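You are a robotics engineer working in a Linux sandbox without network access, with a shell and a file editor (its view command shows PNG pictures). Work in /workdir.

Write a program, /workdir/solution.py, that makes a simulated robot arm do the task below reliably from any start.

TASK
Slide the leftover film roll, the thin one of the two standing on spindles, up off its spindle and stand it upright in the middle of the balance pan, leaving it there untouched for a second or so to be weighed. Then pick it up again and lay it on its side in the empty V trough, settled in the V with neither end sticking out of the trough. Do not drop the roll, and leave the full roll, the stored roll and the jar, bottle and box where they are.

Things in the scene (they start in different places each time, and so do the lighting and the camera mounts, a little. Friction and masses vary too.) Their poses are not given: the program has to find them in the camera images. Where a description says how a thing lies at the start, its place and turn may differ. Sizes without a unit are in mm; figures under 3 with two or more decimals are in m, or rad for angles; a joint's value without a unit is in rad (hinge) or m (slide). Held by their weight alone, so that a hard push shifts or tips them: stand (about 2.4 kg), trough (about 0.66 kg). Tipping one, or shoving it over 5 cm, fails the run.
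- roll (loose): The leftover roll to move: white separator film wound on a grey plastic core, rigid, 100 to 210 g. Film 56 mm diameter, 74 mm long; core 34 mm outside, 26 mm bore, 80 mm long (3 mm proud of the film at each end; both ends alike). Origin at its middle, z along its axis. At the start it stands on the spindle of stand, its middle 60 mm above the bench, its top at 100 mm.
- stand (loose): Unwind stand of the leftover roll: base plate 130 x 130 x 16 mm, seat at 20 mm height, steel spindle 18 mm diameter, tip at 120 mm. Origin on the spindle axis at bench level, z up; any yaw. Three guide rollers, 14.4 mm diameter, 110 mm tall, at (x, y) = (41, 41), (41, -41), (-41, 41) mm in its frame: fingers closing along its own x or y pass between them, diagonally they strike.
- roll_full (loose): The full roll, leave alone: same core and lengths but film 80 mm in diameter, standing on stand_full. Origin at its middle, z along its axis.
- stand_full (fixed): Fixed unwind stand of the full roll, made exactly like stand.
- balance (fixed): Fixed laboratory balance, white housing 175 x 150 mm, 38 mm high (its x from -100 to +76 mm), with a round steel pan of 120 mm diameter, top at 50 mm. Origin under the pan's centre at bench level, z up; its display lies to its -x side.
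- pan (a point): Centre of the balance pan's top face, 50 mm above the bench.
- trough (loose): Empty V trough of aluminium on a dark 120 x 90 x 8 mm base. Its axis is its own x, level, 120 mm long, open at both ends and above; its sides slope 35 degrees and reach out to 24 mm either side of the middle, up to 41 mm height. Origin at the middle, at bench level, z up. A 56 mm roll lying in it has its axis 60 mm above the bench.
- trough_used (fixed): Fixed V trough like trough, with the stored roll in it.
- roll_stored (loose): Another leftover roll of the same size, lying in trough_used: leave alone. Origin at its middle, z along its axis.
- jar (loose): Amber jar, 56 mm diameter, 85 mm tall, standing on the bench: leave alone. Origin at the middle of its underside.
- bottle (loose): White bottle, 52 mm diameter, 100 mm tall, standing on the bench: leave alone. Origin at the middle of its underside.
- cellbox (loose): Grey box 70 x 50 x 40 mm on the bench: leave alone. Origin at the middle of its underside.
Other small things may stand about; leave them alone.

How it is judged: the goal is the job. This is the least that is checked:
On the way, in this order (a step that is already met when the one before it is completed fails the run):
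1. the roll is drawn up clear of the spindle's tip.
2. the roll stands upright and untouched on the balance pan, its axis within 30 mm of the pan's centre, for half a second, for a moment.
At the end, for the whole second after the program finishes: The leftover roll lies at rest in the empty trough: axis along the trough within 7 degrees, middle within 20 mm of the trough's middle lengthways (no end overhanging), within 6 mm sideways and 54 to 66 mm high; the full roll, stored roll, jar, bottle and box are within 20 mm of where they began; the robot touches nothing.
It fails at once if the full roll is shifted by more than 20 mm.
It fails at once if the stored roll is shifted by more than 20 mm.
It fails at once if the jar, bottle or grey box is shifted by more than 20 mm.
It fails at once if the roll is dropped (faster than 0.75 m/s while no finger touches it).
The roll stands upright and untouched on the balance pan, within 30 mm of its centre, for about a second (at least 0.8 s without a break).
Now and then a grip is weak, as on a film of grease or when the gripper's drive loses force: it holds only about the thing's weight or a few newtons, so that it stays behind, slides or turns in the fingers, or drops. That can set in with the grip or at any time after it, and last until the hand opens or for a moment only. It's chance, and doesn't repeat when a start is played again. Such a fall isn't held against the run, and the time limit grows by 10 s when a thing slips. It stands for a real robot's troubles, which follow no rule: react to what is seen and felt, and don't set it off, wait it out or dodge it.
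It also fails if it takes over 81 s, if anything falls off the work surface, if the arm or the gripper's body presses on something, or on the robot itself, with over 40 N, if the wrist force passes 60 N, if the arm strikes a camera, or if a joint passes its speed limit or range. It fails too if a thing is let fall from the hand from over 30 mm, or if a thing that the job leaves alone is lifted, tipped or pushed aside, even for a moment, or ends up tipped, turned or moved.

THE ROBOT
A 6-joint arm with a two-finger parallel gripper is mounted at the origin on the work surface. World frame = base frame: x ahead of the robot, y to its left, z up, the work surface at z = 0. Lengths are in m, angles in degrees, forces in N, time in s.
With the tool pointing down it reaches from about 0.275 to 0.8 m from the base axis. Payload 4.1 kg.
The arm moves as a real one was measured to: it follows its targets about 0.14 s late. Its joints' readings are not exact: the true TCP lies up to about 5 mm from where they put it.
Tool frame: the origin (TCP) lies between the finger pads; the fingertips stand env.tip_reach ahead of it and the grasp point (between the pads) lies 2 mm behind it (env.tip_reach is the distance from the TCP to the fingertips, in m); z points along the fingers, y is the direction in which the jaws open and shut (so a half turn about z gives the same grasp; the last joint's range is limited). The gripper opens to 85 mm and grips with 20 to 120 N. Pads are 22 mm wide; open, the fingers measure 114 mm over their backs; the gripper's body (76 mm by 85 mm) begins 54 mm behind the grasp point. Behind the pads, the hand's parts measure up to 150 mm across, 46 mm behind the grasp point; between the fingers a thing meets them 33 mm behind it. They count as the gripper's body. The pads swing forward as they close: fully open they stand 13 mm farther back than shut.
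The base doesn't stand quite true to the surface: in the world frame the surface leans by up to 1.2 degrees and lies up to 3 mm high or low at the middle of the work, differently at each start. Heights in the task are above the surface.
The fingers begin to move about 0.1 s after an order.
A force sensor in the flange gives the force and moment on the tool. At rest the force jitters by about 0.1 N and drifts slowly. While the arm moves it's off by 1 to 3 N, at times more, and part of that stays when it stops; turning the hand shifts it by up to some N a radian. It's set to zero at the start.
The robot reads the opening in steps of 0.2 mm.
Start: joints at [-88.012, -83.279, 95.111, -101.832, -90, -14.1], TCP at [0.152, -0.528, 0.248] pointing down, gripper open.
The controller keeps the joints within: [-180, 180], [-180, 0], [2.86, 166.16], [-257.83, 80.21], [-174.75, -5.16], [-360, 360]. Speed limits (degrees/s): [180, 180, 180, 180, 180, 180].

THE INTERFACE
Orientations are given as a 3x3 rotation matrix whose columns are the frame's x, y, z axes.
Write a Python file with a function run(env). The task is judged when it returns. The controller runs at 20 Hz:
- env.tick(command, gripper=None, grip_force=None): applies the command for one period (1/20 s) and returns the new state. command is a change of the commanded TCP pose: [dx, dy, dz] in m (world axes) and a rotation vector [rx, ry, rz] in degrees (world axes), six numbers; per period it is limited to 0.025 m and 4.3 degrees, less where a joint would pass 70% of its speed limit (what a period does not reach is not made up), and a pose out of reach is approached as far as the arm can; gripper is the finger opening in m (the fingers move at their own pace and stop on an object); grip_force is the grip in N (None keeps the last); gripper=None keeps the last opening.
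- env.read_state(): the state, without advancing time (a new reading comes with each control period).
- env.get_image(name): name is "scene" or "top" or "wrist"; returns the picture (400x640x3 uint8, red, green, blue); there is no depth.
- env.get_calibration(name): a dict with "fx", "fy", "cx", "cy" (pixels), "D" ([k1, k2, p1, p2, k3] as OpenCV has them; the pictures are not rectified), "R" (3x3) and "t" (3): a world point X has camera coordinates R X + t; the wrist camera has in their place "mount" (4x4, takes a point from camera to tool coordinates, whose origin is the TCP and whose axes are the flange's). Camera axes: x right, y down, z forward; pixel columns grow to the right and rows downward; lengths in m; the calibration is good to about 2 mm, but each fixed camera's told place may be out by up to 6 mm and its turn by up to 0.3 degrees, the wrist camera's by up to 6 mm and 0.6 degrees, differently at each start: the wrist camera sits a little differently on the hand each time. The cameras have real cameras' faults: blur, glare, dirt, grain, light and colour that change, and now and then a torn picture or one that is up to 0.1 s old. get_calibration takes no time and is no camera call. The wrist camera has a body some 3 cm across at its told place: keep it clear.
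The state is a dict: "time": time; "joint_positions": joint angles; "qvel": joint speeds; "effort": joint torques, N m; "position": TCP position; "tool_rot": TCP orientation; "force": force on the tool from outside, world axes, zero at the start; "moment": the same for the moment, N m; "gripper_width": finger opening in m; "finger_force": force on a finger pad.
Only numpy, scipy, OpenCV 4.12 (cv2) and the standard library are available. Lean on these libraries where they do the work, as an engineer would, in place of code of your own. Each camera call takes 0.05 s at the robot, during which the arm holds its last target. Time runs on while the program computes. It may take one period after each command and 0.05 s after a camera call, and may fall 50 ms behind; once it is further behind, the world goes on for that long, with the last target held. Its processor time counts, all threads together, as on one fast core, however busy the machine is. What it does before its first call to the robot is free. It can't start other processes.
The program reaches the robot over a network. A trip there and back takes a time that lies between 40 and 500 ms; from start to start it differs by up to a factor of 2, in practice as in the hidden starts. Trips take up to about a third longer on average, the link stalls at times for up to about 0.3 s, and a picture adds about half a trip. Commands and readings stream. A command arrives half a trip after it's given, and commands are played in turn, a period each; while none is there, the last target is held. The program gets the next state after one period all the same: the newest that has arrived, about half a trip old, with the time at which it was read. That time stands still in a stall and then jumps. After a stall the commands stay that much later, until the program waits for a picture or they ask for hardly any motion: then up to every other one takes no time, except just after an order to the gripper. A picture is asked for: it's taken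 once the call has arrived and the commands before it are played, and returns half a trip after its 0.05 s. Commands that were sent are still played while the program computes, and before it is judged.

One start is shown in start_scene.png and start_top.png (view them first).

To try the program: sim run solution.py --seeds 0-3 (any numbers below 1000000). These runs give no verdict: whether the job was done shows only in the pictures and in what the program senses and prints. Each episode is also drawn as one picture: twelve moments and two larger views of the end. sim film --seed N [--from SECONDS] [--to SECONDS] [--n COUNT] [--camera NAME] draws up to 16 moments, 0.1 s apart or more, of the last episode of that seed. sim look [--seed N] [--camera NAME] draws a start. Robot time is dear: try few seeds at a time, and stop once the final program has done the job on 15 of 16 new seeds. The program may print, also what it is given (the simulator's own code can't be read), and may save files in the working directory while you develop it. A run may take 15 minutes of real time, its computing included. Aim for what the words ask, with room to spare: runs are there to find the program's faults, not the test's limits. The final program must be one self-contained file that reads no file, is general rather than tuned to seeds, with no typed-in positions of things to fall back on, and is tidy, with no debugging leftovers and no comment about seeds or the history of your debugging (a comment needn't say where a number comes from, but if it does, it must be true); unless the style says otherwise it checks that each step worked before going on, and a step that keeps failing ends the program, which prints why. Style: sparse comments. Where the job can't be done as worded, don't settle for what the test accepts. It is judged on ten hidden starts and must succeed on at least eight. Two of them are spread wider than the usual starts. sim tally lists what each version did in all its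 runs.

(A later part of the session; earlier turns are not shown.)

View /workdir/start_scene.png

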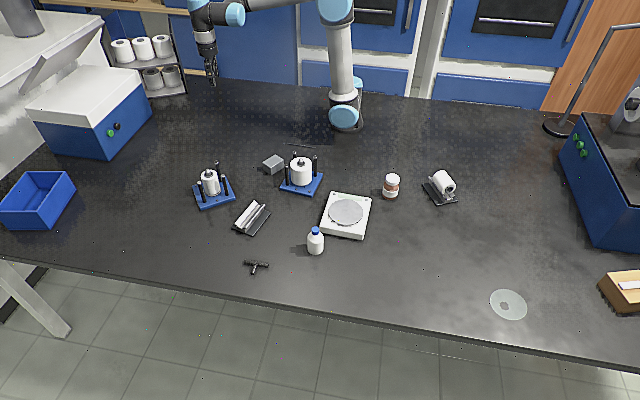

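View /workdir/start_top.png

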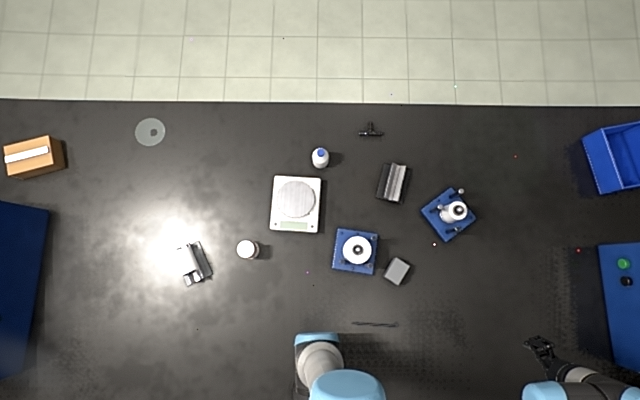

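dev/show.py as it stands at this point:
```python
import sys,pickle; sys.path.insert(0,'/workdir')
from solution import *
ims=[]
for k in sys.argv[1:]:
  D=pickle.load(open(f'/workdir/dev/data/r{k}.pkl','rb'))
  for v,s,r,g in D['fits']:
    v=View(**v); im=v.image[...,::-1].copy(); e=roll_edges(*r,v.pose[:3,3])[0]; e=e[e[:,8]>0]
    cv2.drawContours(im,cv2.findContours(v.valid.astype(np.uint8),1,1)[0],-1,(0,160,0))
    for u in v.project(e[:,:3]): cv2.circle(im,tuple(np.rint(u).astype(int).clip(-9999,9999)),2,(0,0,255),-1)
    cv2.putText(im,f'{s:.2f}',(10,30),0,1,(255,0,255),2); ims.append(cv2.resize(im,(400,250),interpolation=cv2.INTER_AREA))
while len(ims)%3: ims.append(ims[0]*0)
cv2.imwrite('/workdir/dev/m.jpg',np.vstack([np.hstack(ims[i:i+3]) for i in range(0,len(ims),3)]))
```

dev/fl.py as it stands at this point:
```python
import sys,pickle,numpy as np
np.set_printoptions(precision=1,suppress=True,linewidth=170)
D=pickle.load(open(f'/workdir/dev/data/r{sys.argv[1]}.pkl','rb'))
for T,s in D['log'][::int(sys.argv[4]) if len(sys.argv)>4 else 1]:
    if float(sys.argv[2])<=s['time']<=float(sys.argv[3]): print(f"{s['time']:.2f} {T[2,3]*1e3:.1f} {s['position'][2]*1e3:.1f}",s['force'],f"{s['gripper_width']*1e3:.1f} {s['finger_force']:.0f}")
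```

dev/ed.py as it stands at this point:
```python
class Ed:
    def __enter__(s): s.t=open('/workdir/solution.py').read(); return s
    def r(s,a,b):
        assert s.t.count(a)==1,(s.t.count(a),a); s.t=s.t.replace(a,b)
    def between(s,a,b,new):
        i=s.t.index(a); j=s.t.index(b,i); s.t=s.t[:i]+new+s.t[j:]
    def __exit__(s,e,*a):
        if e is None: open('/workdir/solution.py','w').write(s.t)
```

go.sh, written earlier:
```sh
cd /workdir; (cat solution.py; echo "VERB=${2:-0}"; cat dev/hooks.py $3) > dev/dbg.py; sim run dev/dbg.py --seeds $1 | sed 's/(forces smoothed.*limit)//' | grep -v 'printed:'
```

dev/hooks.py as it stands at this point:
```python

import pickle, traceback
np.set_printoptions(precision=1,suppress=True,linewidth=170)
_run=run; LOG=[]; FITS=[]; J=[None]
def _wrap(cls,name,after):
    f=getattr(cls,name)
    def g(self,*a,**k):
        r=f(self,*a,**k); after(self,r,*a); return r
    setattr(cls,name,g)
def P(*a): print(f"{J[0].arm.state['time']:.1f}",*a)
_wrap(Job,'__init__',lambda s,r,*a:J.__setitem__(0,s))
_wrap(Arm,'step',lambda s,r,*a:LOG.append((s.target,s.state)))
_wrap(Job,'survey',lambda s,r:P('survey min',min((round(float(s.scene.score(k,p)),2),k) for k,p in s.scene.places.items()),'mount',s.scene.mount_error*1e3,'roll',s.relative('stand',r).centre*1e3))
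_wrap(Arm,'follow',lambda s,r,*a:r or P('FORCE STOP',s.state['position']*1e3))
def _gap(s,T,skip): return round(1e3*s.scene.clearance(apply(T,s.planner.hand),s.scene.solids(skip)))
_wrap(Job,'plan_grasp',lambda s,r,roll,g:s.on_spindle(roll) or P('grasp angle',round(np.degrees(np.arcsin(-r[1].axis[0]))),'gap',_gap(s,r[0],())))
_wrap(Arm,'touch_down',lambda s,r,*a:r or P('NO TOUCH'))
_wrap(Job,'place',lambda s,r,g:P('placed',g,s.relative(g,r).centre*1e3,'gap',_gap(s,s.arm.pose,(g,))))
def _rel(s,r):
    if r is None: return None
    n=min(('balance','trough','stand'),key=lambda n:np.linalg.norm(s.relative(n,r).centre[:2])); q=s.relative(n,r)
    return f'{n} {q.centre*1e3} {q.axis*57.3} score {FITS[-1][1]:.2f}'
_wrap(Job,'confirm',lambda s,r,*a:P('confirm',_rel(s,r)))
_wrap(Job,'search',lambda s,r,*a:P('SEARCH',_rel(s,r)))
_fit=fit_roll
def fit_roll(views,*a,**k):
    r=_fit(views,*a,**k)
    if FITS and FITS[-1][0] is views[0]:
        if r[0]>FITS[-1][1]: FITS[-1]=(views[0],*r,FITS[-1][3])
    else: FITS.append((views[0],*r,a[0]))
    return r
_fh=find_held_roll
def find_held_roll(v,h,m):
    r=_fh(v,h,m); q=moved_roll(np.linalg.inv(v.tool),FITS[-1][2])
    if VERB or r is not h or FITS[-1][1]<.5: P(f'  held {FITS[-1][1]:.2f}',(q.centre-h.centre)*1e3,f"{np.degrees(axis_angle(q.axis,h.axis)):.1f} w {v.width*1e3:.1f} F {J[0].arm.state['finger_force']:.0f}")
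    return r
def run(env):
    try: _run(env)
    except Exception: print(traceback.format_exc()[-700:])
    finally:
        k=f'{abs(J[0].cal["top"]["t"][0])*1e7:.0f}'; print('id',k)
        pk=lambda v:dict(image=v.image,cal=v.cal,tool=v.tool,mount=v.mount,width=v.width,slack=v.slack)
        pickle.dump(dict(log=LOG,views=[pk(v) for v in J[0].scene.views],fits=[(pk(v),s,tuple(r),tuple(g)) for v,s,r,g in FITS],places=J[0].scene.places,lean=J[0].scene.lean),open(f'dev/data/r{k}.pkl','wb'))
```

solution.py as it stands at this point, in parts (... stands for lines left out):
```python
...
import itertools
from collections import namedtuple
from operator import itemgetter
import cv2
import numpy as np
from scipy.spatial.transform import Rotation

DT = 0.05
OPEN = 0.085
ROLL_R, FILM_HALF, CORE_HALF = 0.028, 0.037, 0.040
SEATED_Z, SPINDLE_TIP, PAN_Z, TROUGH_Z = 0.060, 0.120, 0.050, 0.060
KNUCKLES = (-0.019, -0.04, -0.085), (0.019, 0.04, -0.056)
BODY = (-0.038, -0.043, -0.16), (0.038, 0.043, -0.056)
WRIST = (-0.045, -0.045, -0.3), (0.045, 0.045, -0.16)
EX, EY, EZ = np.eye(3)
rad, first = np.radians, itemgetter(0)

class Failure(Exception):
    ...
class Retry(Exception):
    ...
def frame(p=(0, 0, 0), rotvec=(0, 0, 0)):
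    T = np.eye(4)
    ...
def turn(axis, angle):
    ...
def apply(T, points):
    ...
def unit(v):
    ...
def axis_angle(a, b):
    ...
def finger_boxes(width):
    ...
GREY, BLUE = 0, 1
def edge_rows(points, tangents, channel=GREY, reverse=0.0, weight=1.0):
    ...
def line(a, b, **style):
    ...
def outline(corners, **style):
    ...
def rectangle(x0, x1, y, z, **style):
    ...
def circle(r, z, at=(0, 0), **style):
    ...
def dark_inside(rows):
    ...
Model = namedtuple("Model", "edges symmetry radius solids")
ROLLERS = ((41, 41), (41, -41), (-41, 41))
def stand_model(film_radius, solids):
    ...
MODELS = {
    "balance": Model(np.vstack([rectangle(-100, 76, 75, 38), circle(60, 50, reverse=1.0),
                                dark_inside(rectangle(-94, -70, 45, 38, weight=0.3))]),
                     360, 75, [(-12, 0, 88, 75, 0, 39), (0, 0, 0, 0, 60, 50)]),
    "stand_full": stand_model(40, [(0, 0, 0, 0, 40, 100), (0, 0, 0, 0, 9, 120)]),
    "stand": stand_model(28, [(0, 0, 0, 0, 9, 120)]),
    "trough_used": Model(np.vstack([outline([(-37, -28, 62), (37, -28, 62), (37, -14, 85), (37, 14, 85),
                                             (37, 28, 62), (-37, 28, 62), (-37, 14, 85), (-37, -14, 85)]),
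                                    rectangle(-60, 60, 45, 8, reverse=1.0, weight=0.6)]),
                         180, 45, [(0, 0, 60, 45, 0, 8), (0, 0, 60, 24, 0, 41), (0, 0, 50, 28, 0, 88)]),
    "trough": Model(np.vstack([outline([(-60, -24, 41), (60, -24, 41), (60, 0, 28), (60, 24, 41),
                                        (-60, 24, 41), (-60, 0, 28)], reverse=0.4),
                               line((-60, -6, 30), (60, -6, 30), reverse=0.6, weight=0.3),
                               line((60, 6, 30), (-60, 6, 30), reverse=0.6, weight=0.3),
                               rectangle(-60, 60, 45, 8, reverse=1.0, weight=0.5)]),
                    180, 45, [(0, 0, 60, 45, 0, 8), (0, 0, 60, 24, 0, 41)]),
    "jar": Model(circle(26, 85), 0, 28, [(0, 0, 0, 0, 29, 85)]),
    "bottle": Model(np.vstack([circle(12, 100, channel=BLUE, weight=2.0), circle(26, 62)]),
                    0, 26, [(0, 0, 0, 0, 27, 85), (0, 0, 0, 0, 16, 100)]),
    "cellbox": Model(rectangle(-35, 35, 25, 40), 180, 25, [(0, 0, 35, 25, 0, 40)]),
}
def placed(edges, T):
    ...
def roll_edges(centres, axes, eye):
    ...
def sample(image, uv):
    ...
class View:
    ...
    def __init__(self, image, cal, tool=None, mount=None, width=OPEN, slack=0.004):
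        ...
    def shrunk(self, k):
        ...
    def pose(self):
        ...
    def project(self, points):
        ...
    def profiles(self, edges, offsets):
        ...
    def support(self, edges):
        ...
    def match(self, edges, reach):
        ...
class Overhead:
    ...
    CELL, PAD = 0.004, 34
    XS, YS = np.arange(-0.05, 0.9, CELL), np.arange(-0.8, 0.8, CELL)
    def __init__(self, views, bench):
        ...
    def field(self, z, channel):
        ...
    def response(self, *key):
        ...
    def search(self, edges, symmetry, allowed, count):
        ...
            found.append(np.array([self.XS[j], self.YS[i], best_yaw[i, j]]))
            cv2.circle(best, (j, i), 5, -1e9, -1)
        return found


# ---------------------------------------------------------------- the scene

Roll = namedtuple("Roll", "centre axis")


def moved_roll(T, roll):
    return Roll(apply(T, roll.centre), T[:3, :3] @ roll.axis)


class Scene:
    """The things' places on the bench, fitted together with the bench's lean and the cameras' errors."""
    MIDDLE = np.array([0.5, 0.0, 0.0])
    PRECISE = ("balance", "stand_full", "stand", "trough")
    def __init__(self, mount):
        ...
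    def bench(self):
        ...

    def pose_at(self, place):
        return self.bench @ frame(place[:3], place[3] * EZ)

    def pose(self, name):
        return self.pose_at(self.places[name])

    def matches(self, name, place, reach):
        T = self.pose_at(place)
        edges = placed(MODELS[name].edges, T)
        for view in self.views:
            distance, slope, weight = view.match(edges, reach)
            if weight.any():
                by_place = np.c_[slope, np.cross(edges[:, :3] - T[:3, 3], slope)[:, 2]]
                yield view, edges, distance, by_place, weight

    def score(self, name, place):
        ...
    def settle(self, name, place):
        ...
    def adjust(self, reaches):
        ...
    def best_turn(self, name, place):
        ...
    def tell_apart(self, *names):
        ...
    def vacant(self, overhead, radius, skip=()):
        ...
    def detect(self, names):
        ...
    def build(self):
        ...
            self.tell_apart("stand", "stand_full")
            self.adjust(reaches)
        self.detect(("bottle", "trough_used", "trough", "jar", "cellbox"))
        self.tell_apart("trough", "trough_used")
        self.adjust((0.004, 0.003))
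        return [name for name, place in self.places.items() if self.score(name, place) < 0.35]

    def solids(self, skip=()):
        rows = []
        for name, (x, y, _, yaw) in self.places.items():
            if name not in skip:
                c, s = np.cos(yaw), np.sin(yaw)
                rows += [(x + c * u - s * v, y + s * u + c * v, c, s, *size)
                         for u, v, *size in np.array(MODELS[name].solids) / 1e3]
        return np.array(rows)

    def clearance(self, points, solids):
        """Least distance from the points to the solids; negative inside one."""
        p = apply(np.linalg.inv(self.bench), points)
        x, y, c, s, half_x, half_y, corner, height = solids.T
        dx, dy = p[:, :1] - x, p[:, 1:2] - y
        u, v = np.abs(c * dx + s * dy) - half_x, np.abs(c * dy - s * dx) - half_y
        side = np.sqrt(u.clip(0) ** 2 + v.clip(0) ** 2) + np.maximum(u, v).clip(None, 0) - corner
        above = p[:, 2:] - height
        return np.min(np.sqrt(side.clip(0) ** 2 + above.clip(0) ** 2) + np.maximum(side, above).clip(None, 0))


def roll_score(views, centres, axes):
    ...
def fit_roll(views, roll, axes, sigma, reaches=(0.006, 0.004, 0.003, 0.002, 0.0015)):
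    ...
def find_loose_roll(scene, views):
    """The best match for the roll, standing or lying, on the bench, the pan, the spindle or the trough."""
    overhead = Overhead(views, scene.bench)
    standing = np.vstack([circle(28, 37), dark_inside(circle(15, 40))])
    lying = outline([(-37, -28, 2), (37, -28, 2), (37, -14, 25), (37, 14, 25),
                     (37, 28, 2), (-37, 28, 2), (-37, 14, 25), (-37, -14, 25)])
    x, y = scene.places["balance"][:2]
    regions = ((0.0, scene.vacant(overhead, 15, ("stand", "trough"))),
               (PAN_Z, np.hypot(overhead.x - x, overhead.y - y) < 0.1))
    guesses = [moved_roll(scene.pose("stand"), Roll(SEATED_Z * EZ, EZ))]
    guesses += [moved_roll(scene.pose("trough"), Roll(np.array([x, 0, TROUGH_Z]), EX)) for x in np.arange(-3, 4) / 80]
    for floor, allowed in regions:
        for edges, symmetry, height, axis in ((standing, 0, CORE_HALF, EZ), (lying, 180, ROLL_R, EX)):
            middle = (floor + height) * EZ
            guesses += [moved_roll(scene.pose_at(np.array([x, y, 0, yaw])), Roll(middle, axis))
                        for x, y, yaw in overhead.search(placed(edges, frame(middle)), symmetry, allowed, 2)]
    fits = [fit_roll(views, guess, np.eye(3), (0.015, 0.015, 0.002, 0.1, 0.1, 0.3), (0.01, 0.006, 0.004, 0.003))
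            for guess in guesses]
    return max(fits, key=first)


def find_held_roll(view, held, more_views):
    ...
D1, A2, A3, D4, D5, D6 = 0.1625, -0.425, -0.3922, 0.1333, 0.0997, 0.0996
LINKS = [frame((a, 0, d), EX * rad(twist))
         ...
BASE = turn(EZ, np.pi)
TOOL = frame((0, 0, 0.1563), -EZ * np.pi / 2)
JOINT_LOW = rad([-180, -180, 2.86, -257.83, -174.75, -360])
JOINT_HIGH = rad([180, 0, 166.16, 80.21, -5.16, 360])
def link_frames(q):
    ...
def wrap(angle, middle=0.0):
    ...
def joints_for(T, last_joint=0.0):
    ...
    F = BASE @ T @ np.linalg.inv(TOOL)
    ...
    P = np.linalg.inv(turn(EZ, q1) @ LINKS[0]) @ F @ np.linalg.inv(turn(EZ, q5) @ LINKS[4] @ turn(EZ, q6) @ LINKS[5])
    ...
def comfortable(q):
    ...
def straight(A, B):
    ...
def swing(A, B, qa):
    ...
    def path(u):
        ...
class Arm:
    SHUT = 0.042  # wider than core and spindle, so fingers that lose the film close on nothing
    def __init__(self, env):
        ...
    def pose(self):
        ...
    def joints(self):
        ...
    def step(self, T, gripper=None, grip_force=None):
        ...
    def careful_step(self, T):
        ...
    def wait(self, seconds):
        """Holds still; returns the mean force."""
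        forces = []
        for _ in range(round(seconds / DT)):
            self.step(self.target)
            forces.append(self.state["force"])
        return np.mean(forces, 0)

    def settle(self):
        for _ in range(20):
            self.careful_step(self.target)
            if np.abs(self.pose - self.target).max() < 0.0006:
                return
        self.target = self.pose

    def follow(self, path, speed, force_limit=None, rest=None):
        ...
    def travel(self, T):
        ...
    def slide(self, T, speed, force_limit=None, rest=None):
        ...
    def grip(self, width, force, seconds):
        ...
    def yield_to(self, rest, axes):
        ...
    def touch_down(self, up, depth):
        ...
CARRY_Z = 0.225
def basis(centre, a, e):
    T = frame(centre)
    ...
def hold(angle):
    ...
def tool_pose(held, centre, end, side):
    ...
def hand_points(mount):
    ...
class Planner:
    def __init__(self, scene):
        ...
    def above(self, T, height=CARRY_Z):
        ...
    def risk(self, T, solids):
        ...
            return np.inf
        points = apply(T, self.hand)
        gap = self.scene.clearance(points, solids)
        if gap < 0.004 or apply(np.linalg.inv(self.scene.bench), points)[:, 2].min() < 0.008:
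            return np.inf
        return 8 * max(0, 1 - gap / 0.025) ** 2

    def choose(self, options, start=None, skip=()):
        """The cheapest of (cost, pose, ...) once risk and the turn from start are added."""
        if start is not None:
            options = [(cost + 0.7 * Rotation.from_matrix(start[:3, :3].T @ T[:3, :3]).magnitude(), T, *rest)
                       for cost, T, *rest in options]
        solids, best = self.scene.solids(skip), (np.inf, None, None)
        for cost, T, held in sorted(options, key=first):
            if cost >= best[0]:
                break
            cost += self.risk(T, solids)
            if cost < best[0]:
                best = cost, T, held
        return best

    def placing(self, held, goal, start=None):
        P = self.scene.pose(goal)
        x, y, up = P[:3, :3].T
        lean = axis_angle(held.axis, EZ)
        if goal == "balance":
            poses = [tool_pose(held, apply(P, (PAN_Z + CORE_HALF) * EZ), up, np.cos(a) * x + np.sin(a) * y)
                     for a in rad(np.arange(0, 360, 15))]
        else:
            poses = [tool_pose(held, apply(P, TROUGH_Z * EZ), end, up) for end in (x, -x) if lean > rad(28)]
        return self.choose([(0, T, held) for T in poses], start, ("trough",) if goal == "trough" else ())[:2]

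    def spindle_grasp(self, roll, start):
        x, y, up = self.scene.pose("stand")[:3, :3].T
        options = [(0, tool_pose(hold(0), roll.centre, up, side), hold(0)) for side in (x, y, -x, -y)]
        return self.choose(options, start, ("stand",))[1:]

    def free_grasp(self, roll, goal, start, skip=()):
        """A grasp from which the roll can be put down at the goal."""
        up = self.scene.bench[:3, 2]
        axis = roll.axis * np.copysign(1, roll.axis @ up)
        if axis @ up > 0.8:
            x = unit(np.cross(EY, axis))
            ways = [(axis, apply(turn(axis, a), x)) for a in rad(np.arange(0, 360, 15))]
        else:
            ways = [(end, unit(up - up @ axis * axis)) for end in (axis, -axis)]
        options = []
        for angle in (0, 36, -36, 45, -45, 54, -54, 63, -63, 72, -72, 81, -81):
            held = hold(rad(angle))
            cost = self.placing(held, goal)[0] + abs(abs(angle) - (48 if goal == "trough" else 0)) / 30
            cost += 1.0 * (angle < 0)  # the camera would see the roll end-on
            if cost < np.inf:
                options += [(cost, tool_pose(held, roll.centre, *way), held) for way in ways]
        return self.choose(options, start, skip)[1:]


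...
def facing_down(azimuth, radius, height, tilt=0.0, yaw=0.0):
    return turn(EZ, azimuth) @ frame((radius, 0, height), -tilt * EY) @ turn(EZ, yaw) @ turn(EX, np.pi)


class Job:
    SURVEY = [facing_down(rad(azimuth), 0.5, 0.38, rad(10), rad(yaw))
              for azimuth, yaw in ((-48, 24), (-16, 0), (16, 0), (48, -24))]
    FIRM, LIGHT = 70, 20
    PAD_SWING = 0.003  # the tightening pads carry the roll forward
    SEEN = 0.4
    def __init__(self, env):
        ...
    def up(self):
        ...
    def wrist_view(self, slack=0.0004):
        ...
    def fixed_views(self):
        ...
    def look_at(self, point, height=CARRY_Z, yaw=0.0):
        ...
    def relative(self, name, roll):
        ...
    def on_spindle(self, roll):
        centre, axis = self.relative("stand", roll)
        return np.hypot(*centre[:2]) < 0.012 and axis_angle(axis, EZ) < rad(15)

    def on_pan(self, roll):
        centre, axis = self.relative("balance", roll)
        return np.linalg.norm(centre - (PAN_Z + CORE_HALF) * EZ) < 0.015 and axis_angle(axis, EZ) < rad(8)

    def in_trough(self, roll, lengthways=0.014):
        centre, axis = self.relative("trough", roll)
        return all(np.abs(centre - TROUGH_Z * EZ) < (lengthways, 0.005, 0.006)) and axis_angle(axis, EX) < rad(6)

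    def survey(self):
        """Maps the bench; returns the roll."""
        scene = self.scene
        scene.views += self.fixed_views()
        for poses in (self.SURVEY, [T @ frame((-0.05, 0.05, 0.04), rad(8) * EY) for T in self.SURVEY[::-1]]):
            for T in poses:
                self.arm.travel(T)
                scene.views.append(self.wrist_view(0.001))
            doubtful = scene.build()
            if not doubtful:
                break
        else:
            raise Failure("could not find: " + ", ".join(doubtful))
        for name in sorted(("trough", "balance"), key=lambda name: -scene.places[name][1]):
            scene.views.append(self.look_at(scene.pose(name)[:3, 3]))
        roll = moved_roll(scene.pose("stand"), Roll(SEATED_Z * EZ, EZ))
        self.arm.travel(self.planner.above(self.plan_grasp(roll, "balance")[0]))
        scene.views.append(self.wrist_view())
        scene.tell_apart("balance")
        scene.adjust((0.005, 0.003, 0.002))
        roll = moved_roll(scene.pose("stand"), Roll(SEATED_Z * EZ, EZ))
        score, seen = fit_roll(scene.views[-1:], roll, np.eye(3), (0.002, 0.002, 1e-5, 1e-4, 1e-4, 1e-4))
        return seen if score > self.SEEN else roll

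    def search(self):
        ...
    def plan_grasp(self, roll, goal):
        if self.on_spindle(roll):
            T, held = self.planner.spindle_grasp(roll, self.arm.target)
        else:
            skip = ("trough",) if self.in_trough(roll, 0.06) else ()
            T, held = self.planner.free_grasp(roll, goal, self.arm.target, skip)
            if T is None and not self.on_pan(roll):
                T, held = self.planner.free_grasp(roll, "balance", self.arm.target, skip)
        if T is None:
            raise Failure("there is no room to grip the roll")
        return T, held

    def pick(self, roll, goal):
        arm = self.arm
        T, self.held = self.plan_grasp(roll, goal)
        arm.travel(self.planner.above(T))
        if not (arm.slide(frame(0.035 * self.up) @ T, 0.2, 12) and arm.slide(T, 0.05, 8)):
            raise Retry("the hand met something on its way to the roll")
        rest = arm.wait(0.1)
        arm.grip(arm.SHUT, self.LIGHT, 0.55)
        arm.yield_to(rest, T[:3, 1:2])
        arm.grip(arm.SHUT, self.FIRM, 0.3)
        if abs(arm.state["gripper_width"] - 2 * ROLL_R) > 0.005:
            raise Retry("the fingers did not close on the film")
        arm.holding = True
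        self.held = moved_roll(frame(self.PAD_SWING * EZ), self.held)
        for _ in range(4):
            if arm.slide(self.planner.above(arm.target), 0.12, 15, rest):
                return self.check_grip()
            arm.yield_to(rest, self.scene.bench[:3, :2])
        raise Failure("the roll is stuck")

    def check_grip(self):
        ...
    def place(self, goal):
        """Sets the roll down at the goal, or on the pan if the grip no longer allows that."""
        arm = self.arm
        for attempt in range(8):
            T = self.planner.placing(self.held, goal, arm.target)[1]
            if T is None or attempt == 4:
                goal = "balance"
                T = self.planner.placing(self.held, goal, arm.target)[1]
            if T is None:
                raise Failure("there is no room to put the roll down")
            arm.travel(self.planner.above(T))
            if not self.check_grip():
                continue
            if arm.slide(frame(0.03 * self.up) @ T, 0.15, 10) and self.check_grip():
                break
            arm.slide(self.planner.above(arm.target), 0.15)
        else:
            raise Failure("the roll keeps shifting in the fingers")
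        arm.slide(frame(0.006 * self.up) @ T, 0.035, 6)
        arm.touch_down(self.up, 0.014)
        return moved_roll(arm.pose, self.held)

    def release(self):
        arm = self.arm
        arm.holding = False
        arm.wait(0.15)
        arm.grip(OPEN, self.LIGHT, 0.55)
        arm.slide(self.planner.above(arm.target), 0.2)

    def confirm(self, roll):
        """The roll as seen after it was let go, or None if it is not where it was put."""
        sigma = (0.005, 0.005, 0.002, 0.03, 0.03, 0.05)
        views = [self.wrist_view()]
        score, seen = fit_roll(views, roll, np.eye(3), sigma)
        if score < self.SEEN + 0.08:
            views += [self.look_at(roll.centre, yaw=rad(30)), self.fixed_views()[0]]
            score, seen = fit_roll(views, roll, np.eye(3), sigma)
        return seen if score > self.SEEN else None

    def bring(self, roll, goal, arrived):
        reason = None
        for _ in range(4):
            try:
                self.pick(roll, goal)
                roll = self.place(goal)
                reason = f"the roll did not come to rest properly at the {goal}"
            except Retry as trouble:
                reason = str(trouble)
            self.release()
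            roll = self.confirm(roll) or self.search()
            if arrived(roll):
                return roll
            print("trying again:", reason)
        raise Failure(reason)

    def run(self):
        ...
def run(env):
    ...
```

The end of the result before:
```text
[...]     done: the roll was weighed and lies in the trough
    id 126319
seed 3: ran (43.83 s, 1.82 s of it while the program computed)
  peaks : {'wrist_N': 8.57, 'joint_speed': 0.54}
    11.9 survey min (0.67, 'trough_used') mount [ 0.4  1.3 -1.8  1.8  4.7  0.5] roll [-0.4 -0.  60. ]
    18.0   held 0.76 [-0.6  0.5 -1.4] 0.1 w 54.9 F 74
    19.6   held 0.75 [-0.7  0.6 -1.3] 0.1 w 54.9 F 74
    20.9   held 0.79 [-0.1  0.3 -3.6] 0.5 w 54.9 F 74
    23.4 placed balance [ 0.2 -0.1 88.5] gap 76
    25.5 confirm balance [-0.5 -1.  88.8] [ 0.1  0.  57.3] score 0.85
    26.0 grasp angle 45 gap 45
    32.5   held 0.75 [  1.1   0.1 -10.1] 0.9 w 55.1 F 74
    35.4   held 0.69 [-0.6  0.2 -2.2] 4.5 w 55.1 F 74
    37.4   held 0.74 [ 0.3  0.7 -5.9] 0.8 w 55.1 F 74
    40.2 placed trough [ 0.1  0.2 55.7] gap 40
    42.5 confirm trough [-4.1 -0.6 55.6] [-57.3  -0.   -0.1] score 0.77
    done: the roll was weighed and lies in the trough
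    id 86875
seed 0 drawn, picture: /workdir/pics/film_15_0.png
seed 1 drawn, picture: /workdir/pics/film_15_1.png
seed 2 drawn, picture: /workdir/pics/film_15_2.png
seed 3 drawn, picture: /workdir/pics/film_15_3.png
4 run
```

```bash
cd /workdir; python3 dev/show.py 126319; python3 dev/fl.py 126319 30.5 33 3; echo; python3 dev/fl.py 126319 37.3 39.5 3; echo; python3 dev/fl.py 6545 32 38 5
```

View /workdir/dev/m.jpg

View /workdir/pics/film_15_2.png

```text
30.60 111.1 119.6 [ 0.2  1.4 -1.2] 84.9 0
30.75 108.3 113.1 [ 0.   1.2 -0.7] 84.9 0
30.90 108.1 109.2 [-0.1  0.6 -0.6] 84.9 0
31.05 108.1 108.2 [-0.   0.8 -1.1] 84.9 0
31.20 108.1 108.1 [-0.1  0.9 -0.9] 84.9 0
31.35 108.1 108.1 [-0.1  0.9 -1. ] 68.1 0
31.50 108.1 108.2 [0.2 0.8 0.7] 56.1 22
31.65 108.1 108.2 [ 0.9  0.8 -0.4] 56.1 19
31.80 108.1 108.2 [ 0.6  1.  -0.1] 56.1 13
31.95 108.1 108.1 [ 0.4  1.1 -0.2] 56.1 12
32.10 108.1 108.2 [ 0.3  1.2 -0.2] 56.1 12
32.25 109.9 108.2 [ 0.3  1.  -0.4] 56.1 12
32.40 120.4 109.3 [-0.3  1.1 -2.9] 56.1 12
32.48 137.5 112.1 [-0.4  1.4 -2.7] 56.1 12
32.70 155.1 131.1 [-0.8  1.1 -2.6] 56.1 6
32.85 172.7 147.8 [-0.6  1.8 -1.3] 46.4 0

37.38 110.1 114.0 [-0.1  2.1 -1.2] 84.9 0
37.53 109.9 110.7 [-0.5  1.  -0.7] 84.9 0
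37.68 109.9 110.0 [ 0.2  1.  -0.3] 84.9 0
37.83 109.9 109.9 [ 0.2  1.2 -0.6] 84.4 0
37.98 109.9 109.9 [ 0.2  1.  -0.2] 64.7 0
38.13 109.9 110.0 [0.4 1.  0.6] 55.9 24
38.28 109.9 110.0 [0.3 0.7 0.4] 55.9 24
38.43 109.9 110.0 [ 1.8  2.  12.5] 54.9 74
38.58 109.9 110.1 [0.6 1.  2. ] 54.9 74
38.73 109.9 110.1 [0.5 1.3 1.9] 54.9 74
38.88 111.7 110.1 [0.3 1.2 1.1] 54.9 74
39.03 122.0 111.7 [-0.   1.1 -3.7] 54.9 74
39.18 138.8 120.8 [-0.2  1.7 -3.8] 54.9 74
39.33 156.2 136.4 [ 0.1  0.4 -3.8] 54.9 74
39.48 173.5 153.6 [-0.2  1.1 -2.9] 54.9 74

32.17 109.9 111.4 [-6.  -4.2  4.4] 84.9 0
32.42 109.9 109.9 [-5.6 -3.8  4.2] 84.9 0
32.67 109.9 109.9 [-5.7 -3.9  4.1] 71.7 0
32.92 109.9 110.1 [-6.  -4.1  6.2] 56.1 21
33.17 109.9 110.0 [-6.  -4.4  4.9] 55.9 31
33.42 109.9 110.0 [-5.6 -4.   5.8] 55.9 30
33.67 117.5 110.1 [-5.8 -4.2  2.9] 55.9 30
33.92 144.6 120.1 [-5.7 -4.3  2.4] 55.9 28
34.17 173.6 147.9 [-6.2 -4.7  1.9] 55.9 28
34.42 202.5 176.8 [-6.3 -4.8  1.8] 55.9 28
34.67 223.9 205.5 [-6.1 -3.8  2.6] 55.9 28
34.92 225.7 223.6 [-5.2 -4.   2.3] 55.9 28
35.92 225.7 225.6 [-5.9 -3.8  1.8] 55.9 28
36.17 226.2 225.3 [-6.1 -5.9  2. ] 55.9 28
36.42 227.1 225.9 [-7.3 -3.5  0.8] 55.9 28
36.67 227.9 227.0 [-5.6 -4.6 -0.7] 55.9 28
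36.92 228.8 227.9 [-4.9 -3.2 -1.8] 54.9 75
37.17 229.6 228.7 [-6.4 -4.7 -3.3] 54.9 75
37.42 230.5 229.6 [-4.4 -3.9 -4. ] 54.9 75
37.67 231.3 230.5 [-4.9 -4.  -4. ] 54.9 75
37.92 231.5 231.0 [-6.5 -3.7 -4.3] 54.9 75
```

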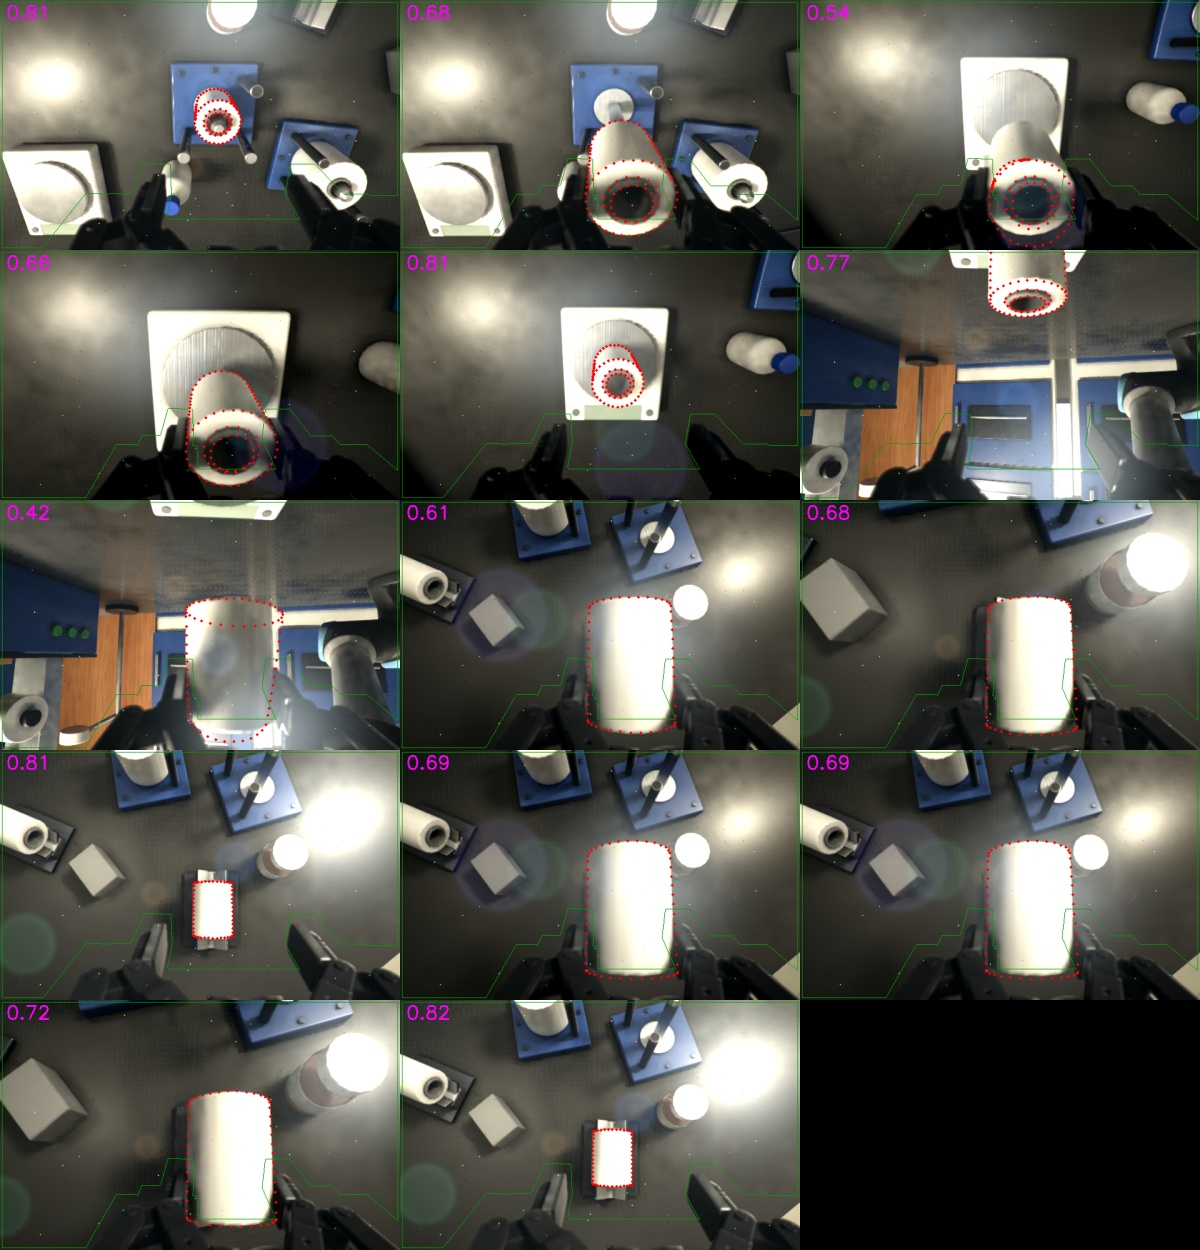

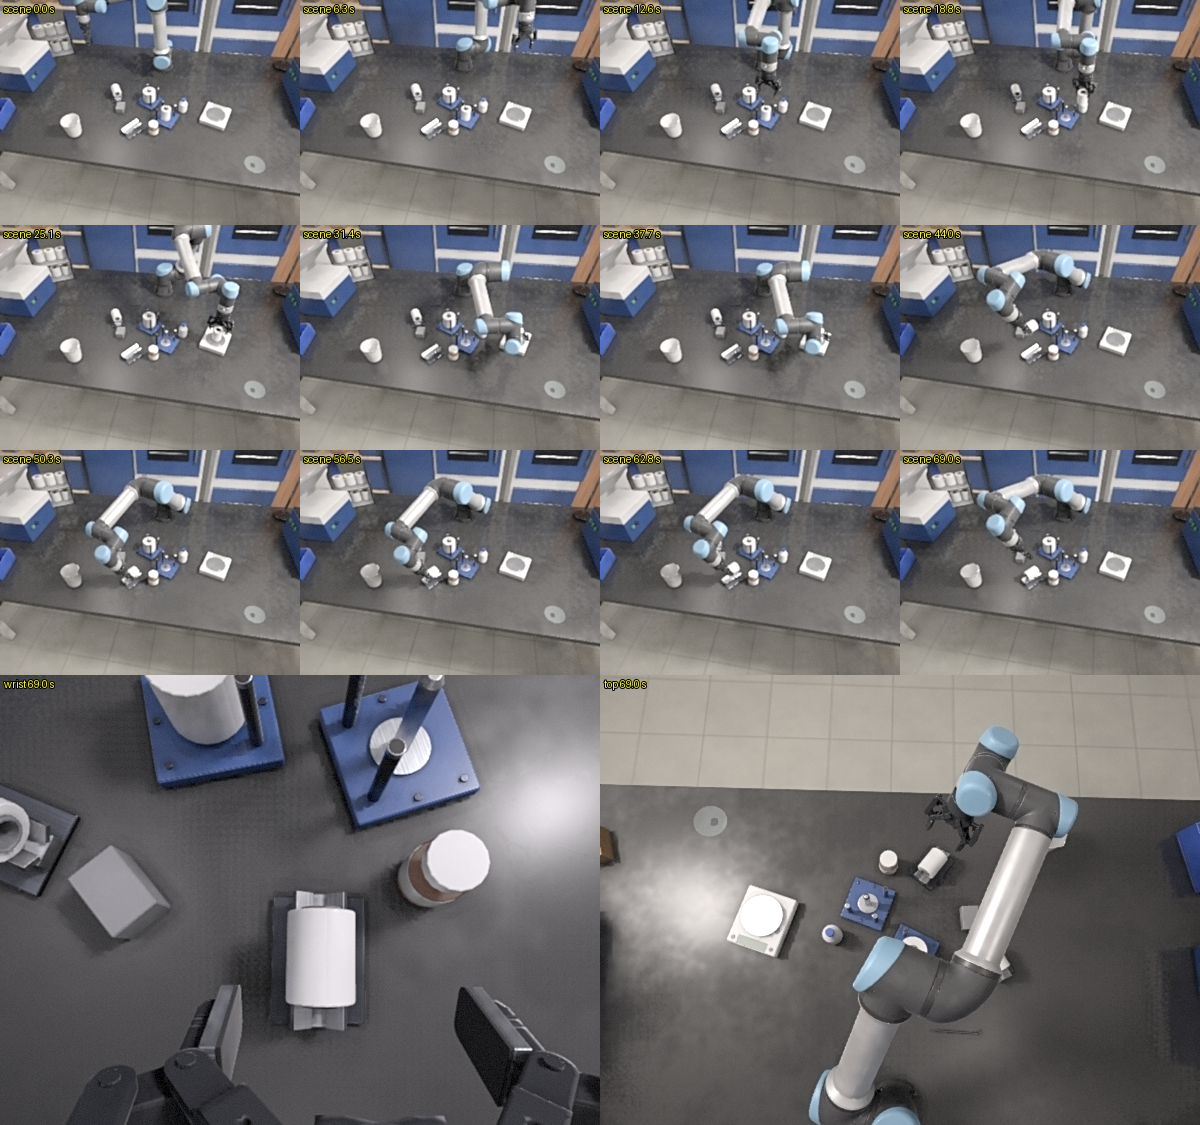

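```bash
cd /workdir/dev; python3 - <<'E'
from ed import Ed
with Ed() as e:
    e.between('    def solids(self','    def clearance','''    def solids(self):
        rows = []
        for name, (x, y, _, yaw) in self.places.items():
            c, s = np.cos(yaw), np.sin(yaw)
            rows += [(x + c * u - s * v, y + s * u + c * v, c, s, *size)
                     for u, v, *size in np.array(MODELS[name].solids) / 1e3]
        return np.array(rows)

''')
    e.r('options, start=None, skip=()):','options, start=None):')
    e.r('self.scene.solids(skip)','self.scene.solids()')
    e.r(', start, ("trough",) if goal == "trough" else ())',', start)')
    e.r('start, ("stand",))','start)')
    e.r('goal, start, skip=()):','goal, start):')
    e.r('options, start, skip)','options, start)')
    e.r('            skip = ("trough",) if self.in_trough(roll, 0.06) else ()\n','')
    e.t=e.t.replace('self.arm.target, skip)','self.arm.target)')
    e.r('roll, lengthways=0.014)','roll)'); e.r('(lengthways, 0.005','(0.014, 0.005')
    e.r('''def moved_roll(T''','''AT_REST = {"stand": Roll(SEATED_Z * EZ, EZ), "balance": Roll((PAN_Z + CORE_HALF) * EZ, EZ),
           "trough": Roll(TROUGH_Z * EZ, EX)}


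def moved_roll(T''')
    e.r('"centre axis")\n\n\n','"centre axis")\n')
    e.r('''    def matches(self''','''    def resting_roll(self, name):
        return moved_roll(self.pose(name), AT_REST[name])

    def matches(self''')
    e.t=e.t.replace('moved_roll(scene.pose("stand"), Roll(SEATED_Z * EZ, EZ))','scene.resting_roll("stand")')
    e.r('SEATED_Z, SPINDLE_TIP, PAN_Z, TROUGH_Z = 0.060, 0.120,','SEATED_Z, PAN_Z, TROUGH_Z = 0.060,')
    e.between('        P = self.scene.pose(goal)','        return self.choose([(0','''        centre = self.scene.resting_roll(goal).centre
        x, y, up = self.scene.pose(goal)[:3, :3].T
        if goal == "balance":
            poses = [tool_pose(held, centre, up, np.cos(a) * x + np.sin(a) * y) for a in rad(np.arange(0, 360, 15))]
        else:
            poses = [tool_pose(held, centre, end, up) for end in (x, -x) if axis_angle(held.axis, EZ) > rad(28)]
''')
    e.between('        arm.grip(arm.SHUT, self.LIGHT, 0.55)','        for _ in range(4):\n            if arm.slide','''        self.close_on_roll(rest)
        if axis_angle(self.held.axis, EZ) < rad(10):
            self.held = moved_roll(frame(self.PAD_SWING * EZ), self.held)
''')
    e.r('the tightening pads carry the roll forward','the tightening pads push an end-on roll forward')
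    e.r('''                return self.check_grip()
''','''                self.check_grip()
                return
''')
    e.r('''    def pick(self''','''    def grip_is_firm(self):
        return self.arm.state["finger_force"] > 0.55 * self.FIRM

    def close_on_roll(self, rest):
        arm = self.arm
        for _ in range(3):
            arm.grip(arm.SHUT, self.LIGHT, 0.55)
            arm.yield_to(rest, arm.target[:3, 1:2])
            arm.grip(arm.SHUT, self.FIRM, 0.3)
            if abs(arm.state["gripper_width"] - 2 * ROLL_R) > 0.005:
                raise Retry("the fingers did not close on the film")
            if self.grip_is_firm():
                arm.holding = True
                return
            print("the grip feels weak: gripping again")
            arm.grip(OPEN, self.LIGHT, 0.5)
        raise Retry("the grip stays weak")

    def pick(self''')
    e.r('''            self.step(self.target)
            forces''','''            self.careful_step(self.target)
            forces''')
    e.r('if T is None or attempt == 4:','if T is None or attempt == 4 or (attempt == 0 and not self.grip_is_firm()):')
    e.r('''        arm.touch_down(self.up, 0.014)
        return moved_roll(arm.pose, self.held)''','''        arm.touch_down(self.up, 0.014)
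        return self.scene.resting_roll(goal)''')
    e.between('            if arm.slide(frame(0.03 * self.up) @ T, 0.15, 10)','    def release','''            if (arm.slide(frame(0.03 * self.up) @ T, 0.15, 10) and self.check_grip()
                    and arm.slide(frame(0.007 * self.up) @ T, 0.035, 6) | self.check_grip()
                    and arm.touch_down(self.up, 0.018)):
                return self.scene.resting_roll(goal)
            arm.slide(self.planner.above(arm.target), 0.15)
        raise Failure("the roll could not be set down")

''')
    e.between('            if (arm.slide(frame(0.03 *','            arm.slide(self.planner.above(arm.target), 0.15)','''            if arm.slide(frame(0.03 * self.up) @ T, 0.15, 10) and self.check_grip():
                clear = arm.slide(frame(0.007 * self.up) @ T, 0.035, 6)
                if (clear or self.check_grip()) and arm.touch_down(self.up, 0.018):
                    return self.scene.resting_roll(goal)
''')
    e.r('''        sigma = (0.005, 0.005, 0.002, 0.03''','''        if np.linalg.norm((roll.centre - self.arm.target[:3, 3])[:2]) > 0.06:
            return None
        sigma = (0.005, 0.005, 0.003, 0.03''')
E
sed -i 's/s.scene.solids(skip)/s.scene.solids()/' hooks.py
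cat > drop.py <<'E'
_st=Arm.step; _tr=Arm.travel; N=[0,None]
def _travel(s,T):
    if s.holding:
        N[0]+=1
        if N[0]==1+int(abs(J[0].cal["top"]["t"][0])*1e7)%2: N[1]=(T[:3,3].copy(),np.linalg.norm((T-s.target)[:3,3]))
    _tr(s,T)
def _step(s,T,g=None,f=None):
    if N[1] is not None and np.linalg.norm(T[:3,3]-N[1][0])<.5*N[1][1]:
        N[1]=None; P('INJECT DROP')
        for i in range(5): _st(s,T)
        for i in range(8): _st(s,T,.07)
        g=s.SHUT
    _st(s,T,g,f)
Arm.step=_step; Arm.travel=_travel
E
bash go.sh 5-8 0 dev/drop.py
```

```text
seed 5: ran (61.33 s, 2.91 s of it while the program computed)
  peaks : {'wrist_N': 8.76, 'joint_speed': 0.5}
    12.6 survey min (0.59, 'trough_used') mount [-1.4  4.6 -3.1 -0.6  1.6 -4.2] roll [ 0.1 -0.  60. ]
    20.2 INJECT DROP
    22.4 confirm None
    27.0 SEARCH trough [  6.5 181.6  28.4] [26.5 50.8  0.3] score 0.85
    trying again: the roll slipped out of the fingers
    27.0 grasp angle 36 gap 30
    41.7 placed balance [ 0.  0. 90.] gap 47
    43.8 confirm balance [-0.3 -0.4 89.9] [-0.3 -0.1 57.3] score 0.85
    44.3 grasp angle 45 gap 45
    57.6 placed trough [-0.  0. 60.] gap 20
    60.0 confirm trough [-2.   0.2 59.7] [57.3 -0.1  0. ] score 0.75
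    done: the roll was weighed and lies in the trough
    id 71064
seed 6: ran (60.68 s, 3.31 s of it while the program computed)
  peaks : {'wrist_N': 11.17, 'joint_speed': 0.52}
    12.2 survey min (0.59, 'trough_used') mount [-1.4 -0.2  0.7  4.7  2.3  1.8] roll [-0.1  0.  60. ]
    19.9 INJECT DROP
    22.3 confirm None
    26.9 SEARCH trough [  75.6 -283.2   28.6] [-25.2  51.5  -0. ] score 0.77
    trying again: the roll slipped out of the fingers
    26.9 grasp angle 54 gap 6
    37.3   held 0.38 [-1.   0.4 -0.8] 3.0 w 54.9 F 74
    41.8 placed balance [ 0.  0. 90.] gap 45
    44.0 confirm balance [ 1.1 -0.7 90.3] [ 0.4 -0.1 57.3] score 0.76
    44.5 grasp angle 54 gap 45
    50.4   held 0.36 [-1.2  0.6 -0.1] 3.3 w 54.7 F 74
    57.0 placed trough [ 0. -0. 60.] gap 22
    59.3 confirm trough [-1.9  0.8 60.3] [57.3  0.   0.1] score 0.83
    done: the roll was weighed and lies in the trough
    id 138917
seed 7: ran (63.8 s, 3.28 s of it while the program computed)
  peaks : {'wrist_N': 9.25, 'joint_speed': 0.43}
    12.8 survey min (0.56, 'trough_used') mount [ 0.2  0.3 -0.5  3.2 -4.2  1.9] roll [-0.1  0.1 60. ]
    the grip feels weak: gripping again
    21.1 INJECT DROP
    23.4 confirm None
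    28.0 SEARCH balance [ -52.3 -113.3   41.1] [ 0.1  0.2 57.3] score 0.90
    trying again: the roll slipped out of the fingers
    28.0 grasp angle 0 gap 20
    40.9 placed balance [-0.  0. 90.] gap 58
    43.0 confirm balance [-3.  -1.3 90.5] [-0.   0.2 57.3] score 0.86
    43.7 grasp angle 45 gap 46
    the grip feels weak: gripping again
    60.1 placed trough [ 0.  0. 60.] gap 22
    62.4 confirm trough [ 2.5  0.4 59.6] [57.3  0.1 -0. ] score 0.79
    done: the roll was weighed and lies in the trough
    id 466133
seed 8: ran (48.77 s, 3.17 s of it while the program computed)
  peaks : {'wrist_N': 8.47, 'joint_speed': 0.56}
    13.0 survey min (0.52, 'trough_used') mount [ 1.7  3.2 -1.   6.1 -4.2 -7.8] roll [-0.  -0.2 60. ]
    26.0 placed balance [ 0.  0. 90.] gap 57
    28.2 confirm balance [-1.2  1.1 90.1] [ 0.2  0.  57.3] score 0.69
    28.7 grasp angle 45 gap 45
    the grip feels weak: gripping again
    36.9   held 0.45 [  4.6  -0.4 -13.8] 13.8 w 55.1 F 74
    38.7 INJECT DROP
    41.0 confirm None
    47.0 SEARCH balance [-128.   -76.7   30.1] [-25.1  51.5   0.2] score 0.74
    trying again: the roll slipped out of the fingers
    stopped: there is no room to grip the roll
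    id 262999
seed 5 drawn, picture: /workdir/pics/film_19_5.png
seed 6 drawn, picture: /workdir/pics/film_19_6.png
seed 7 drawn, picture: /workdir/pics/film_19_7.png
seed 8 drawn, picture: /workdir/pics/film_19_8.png
4 run
```

View /workdir/pics/film_19_8.png

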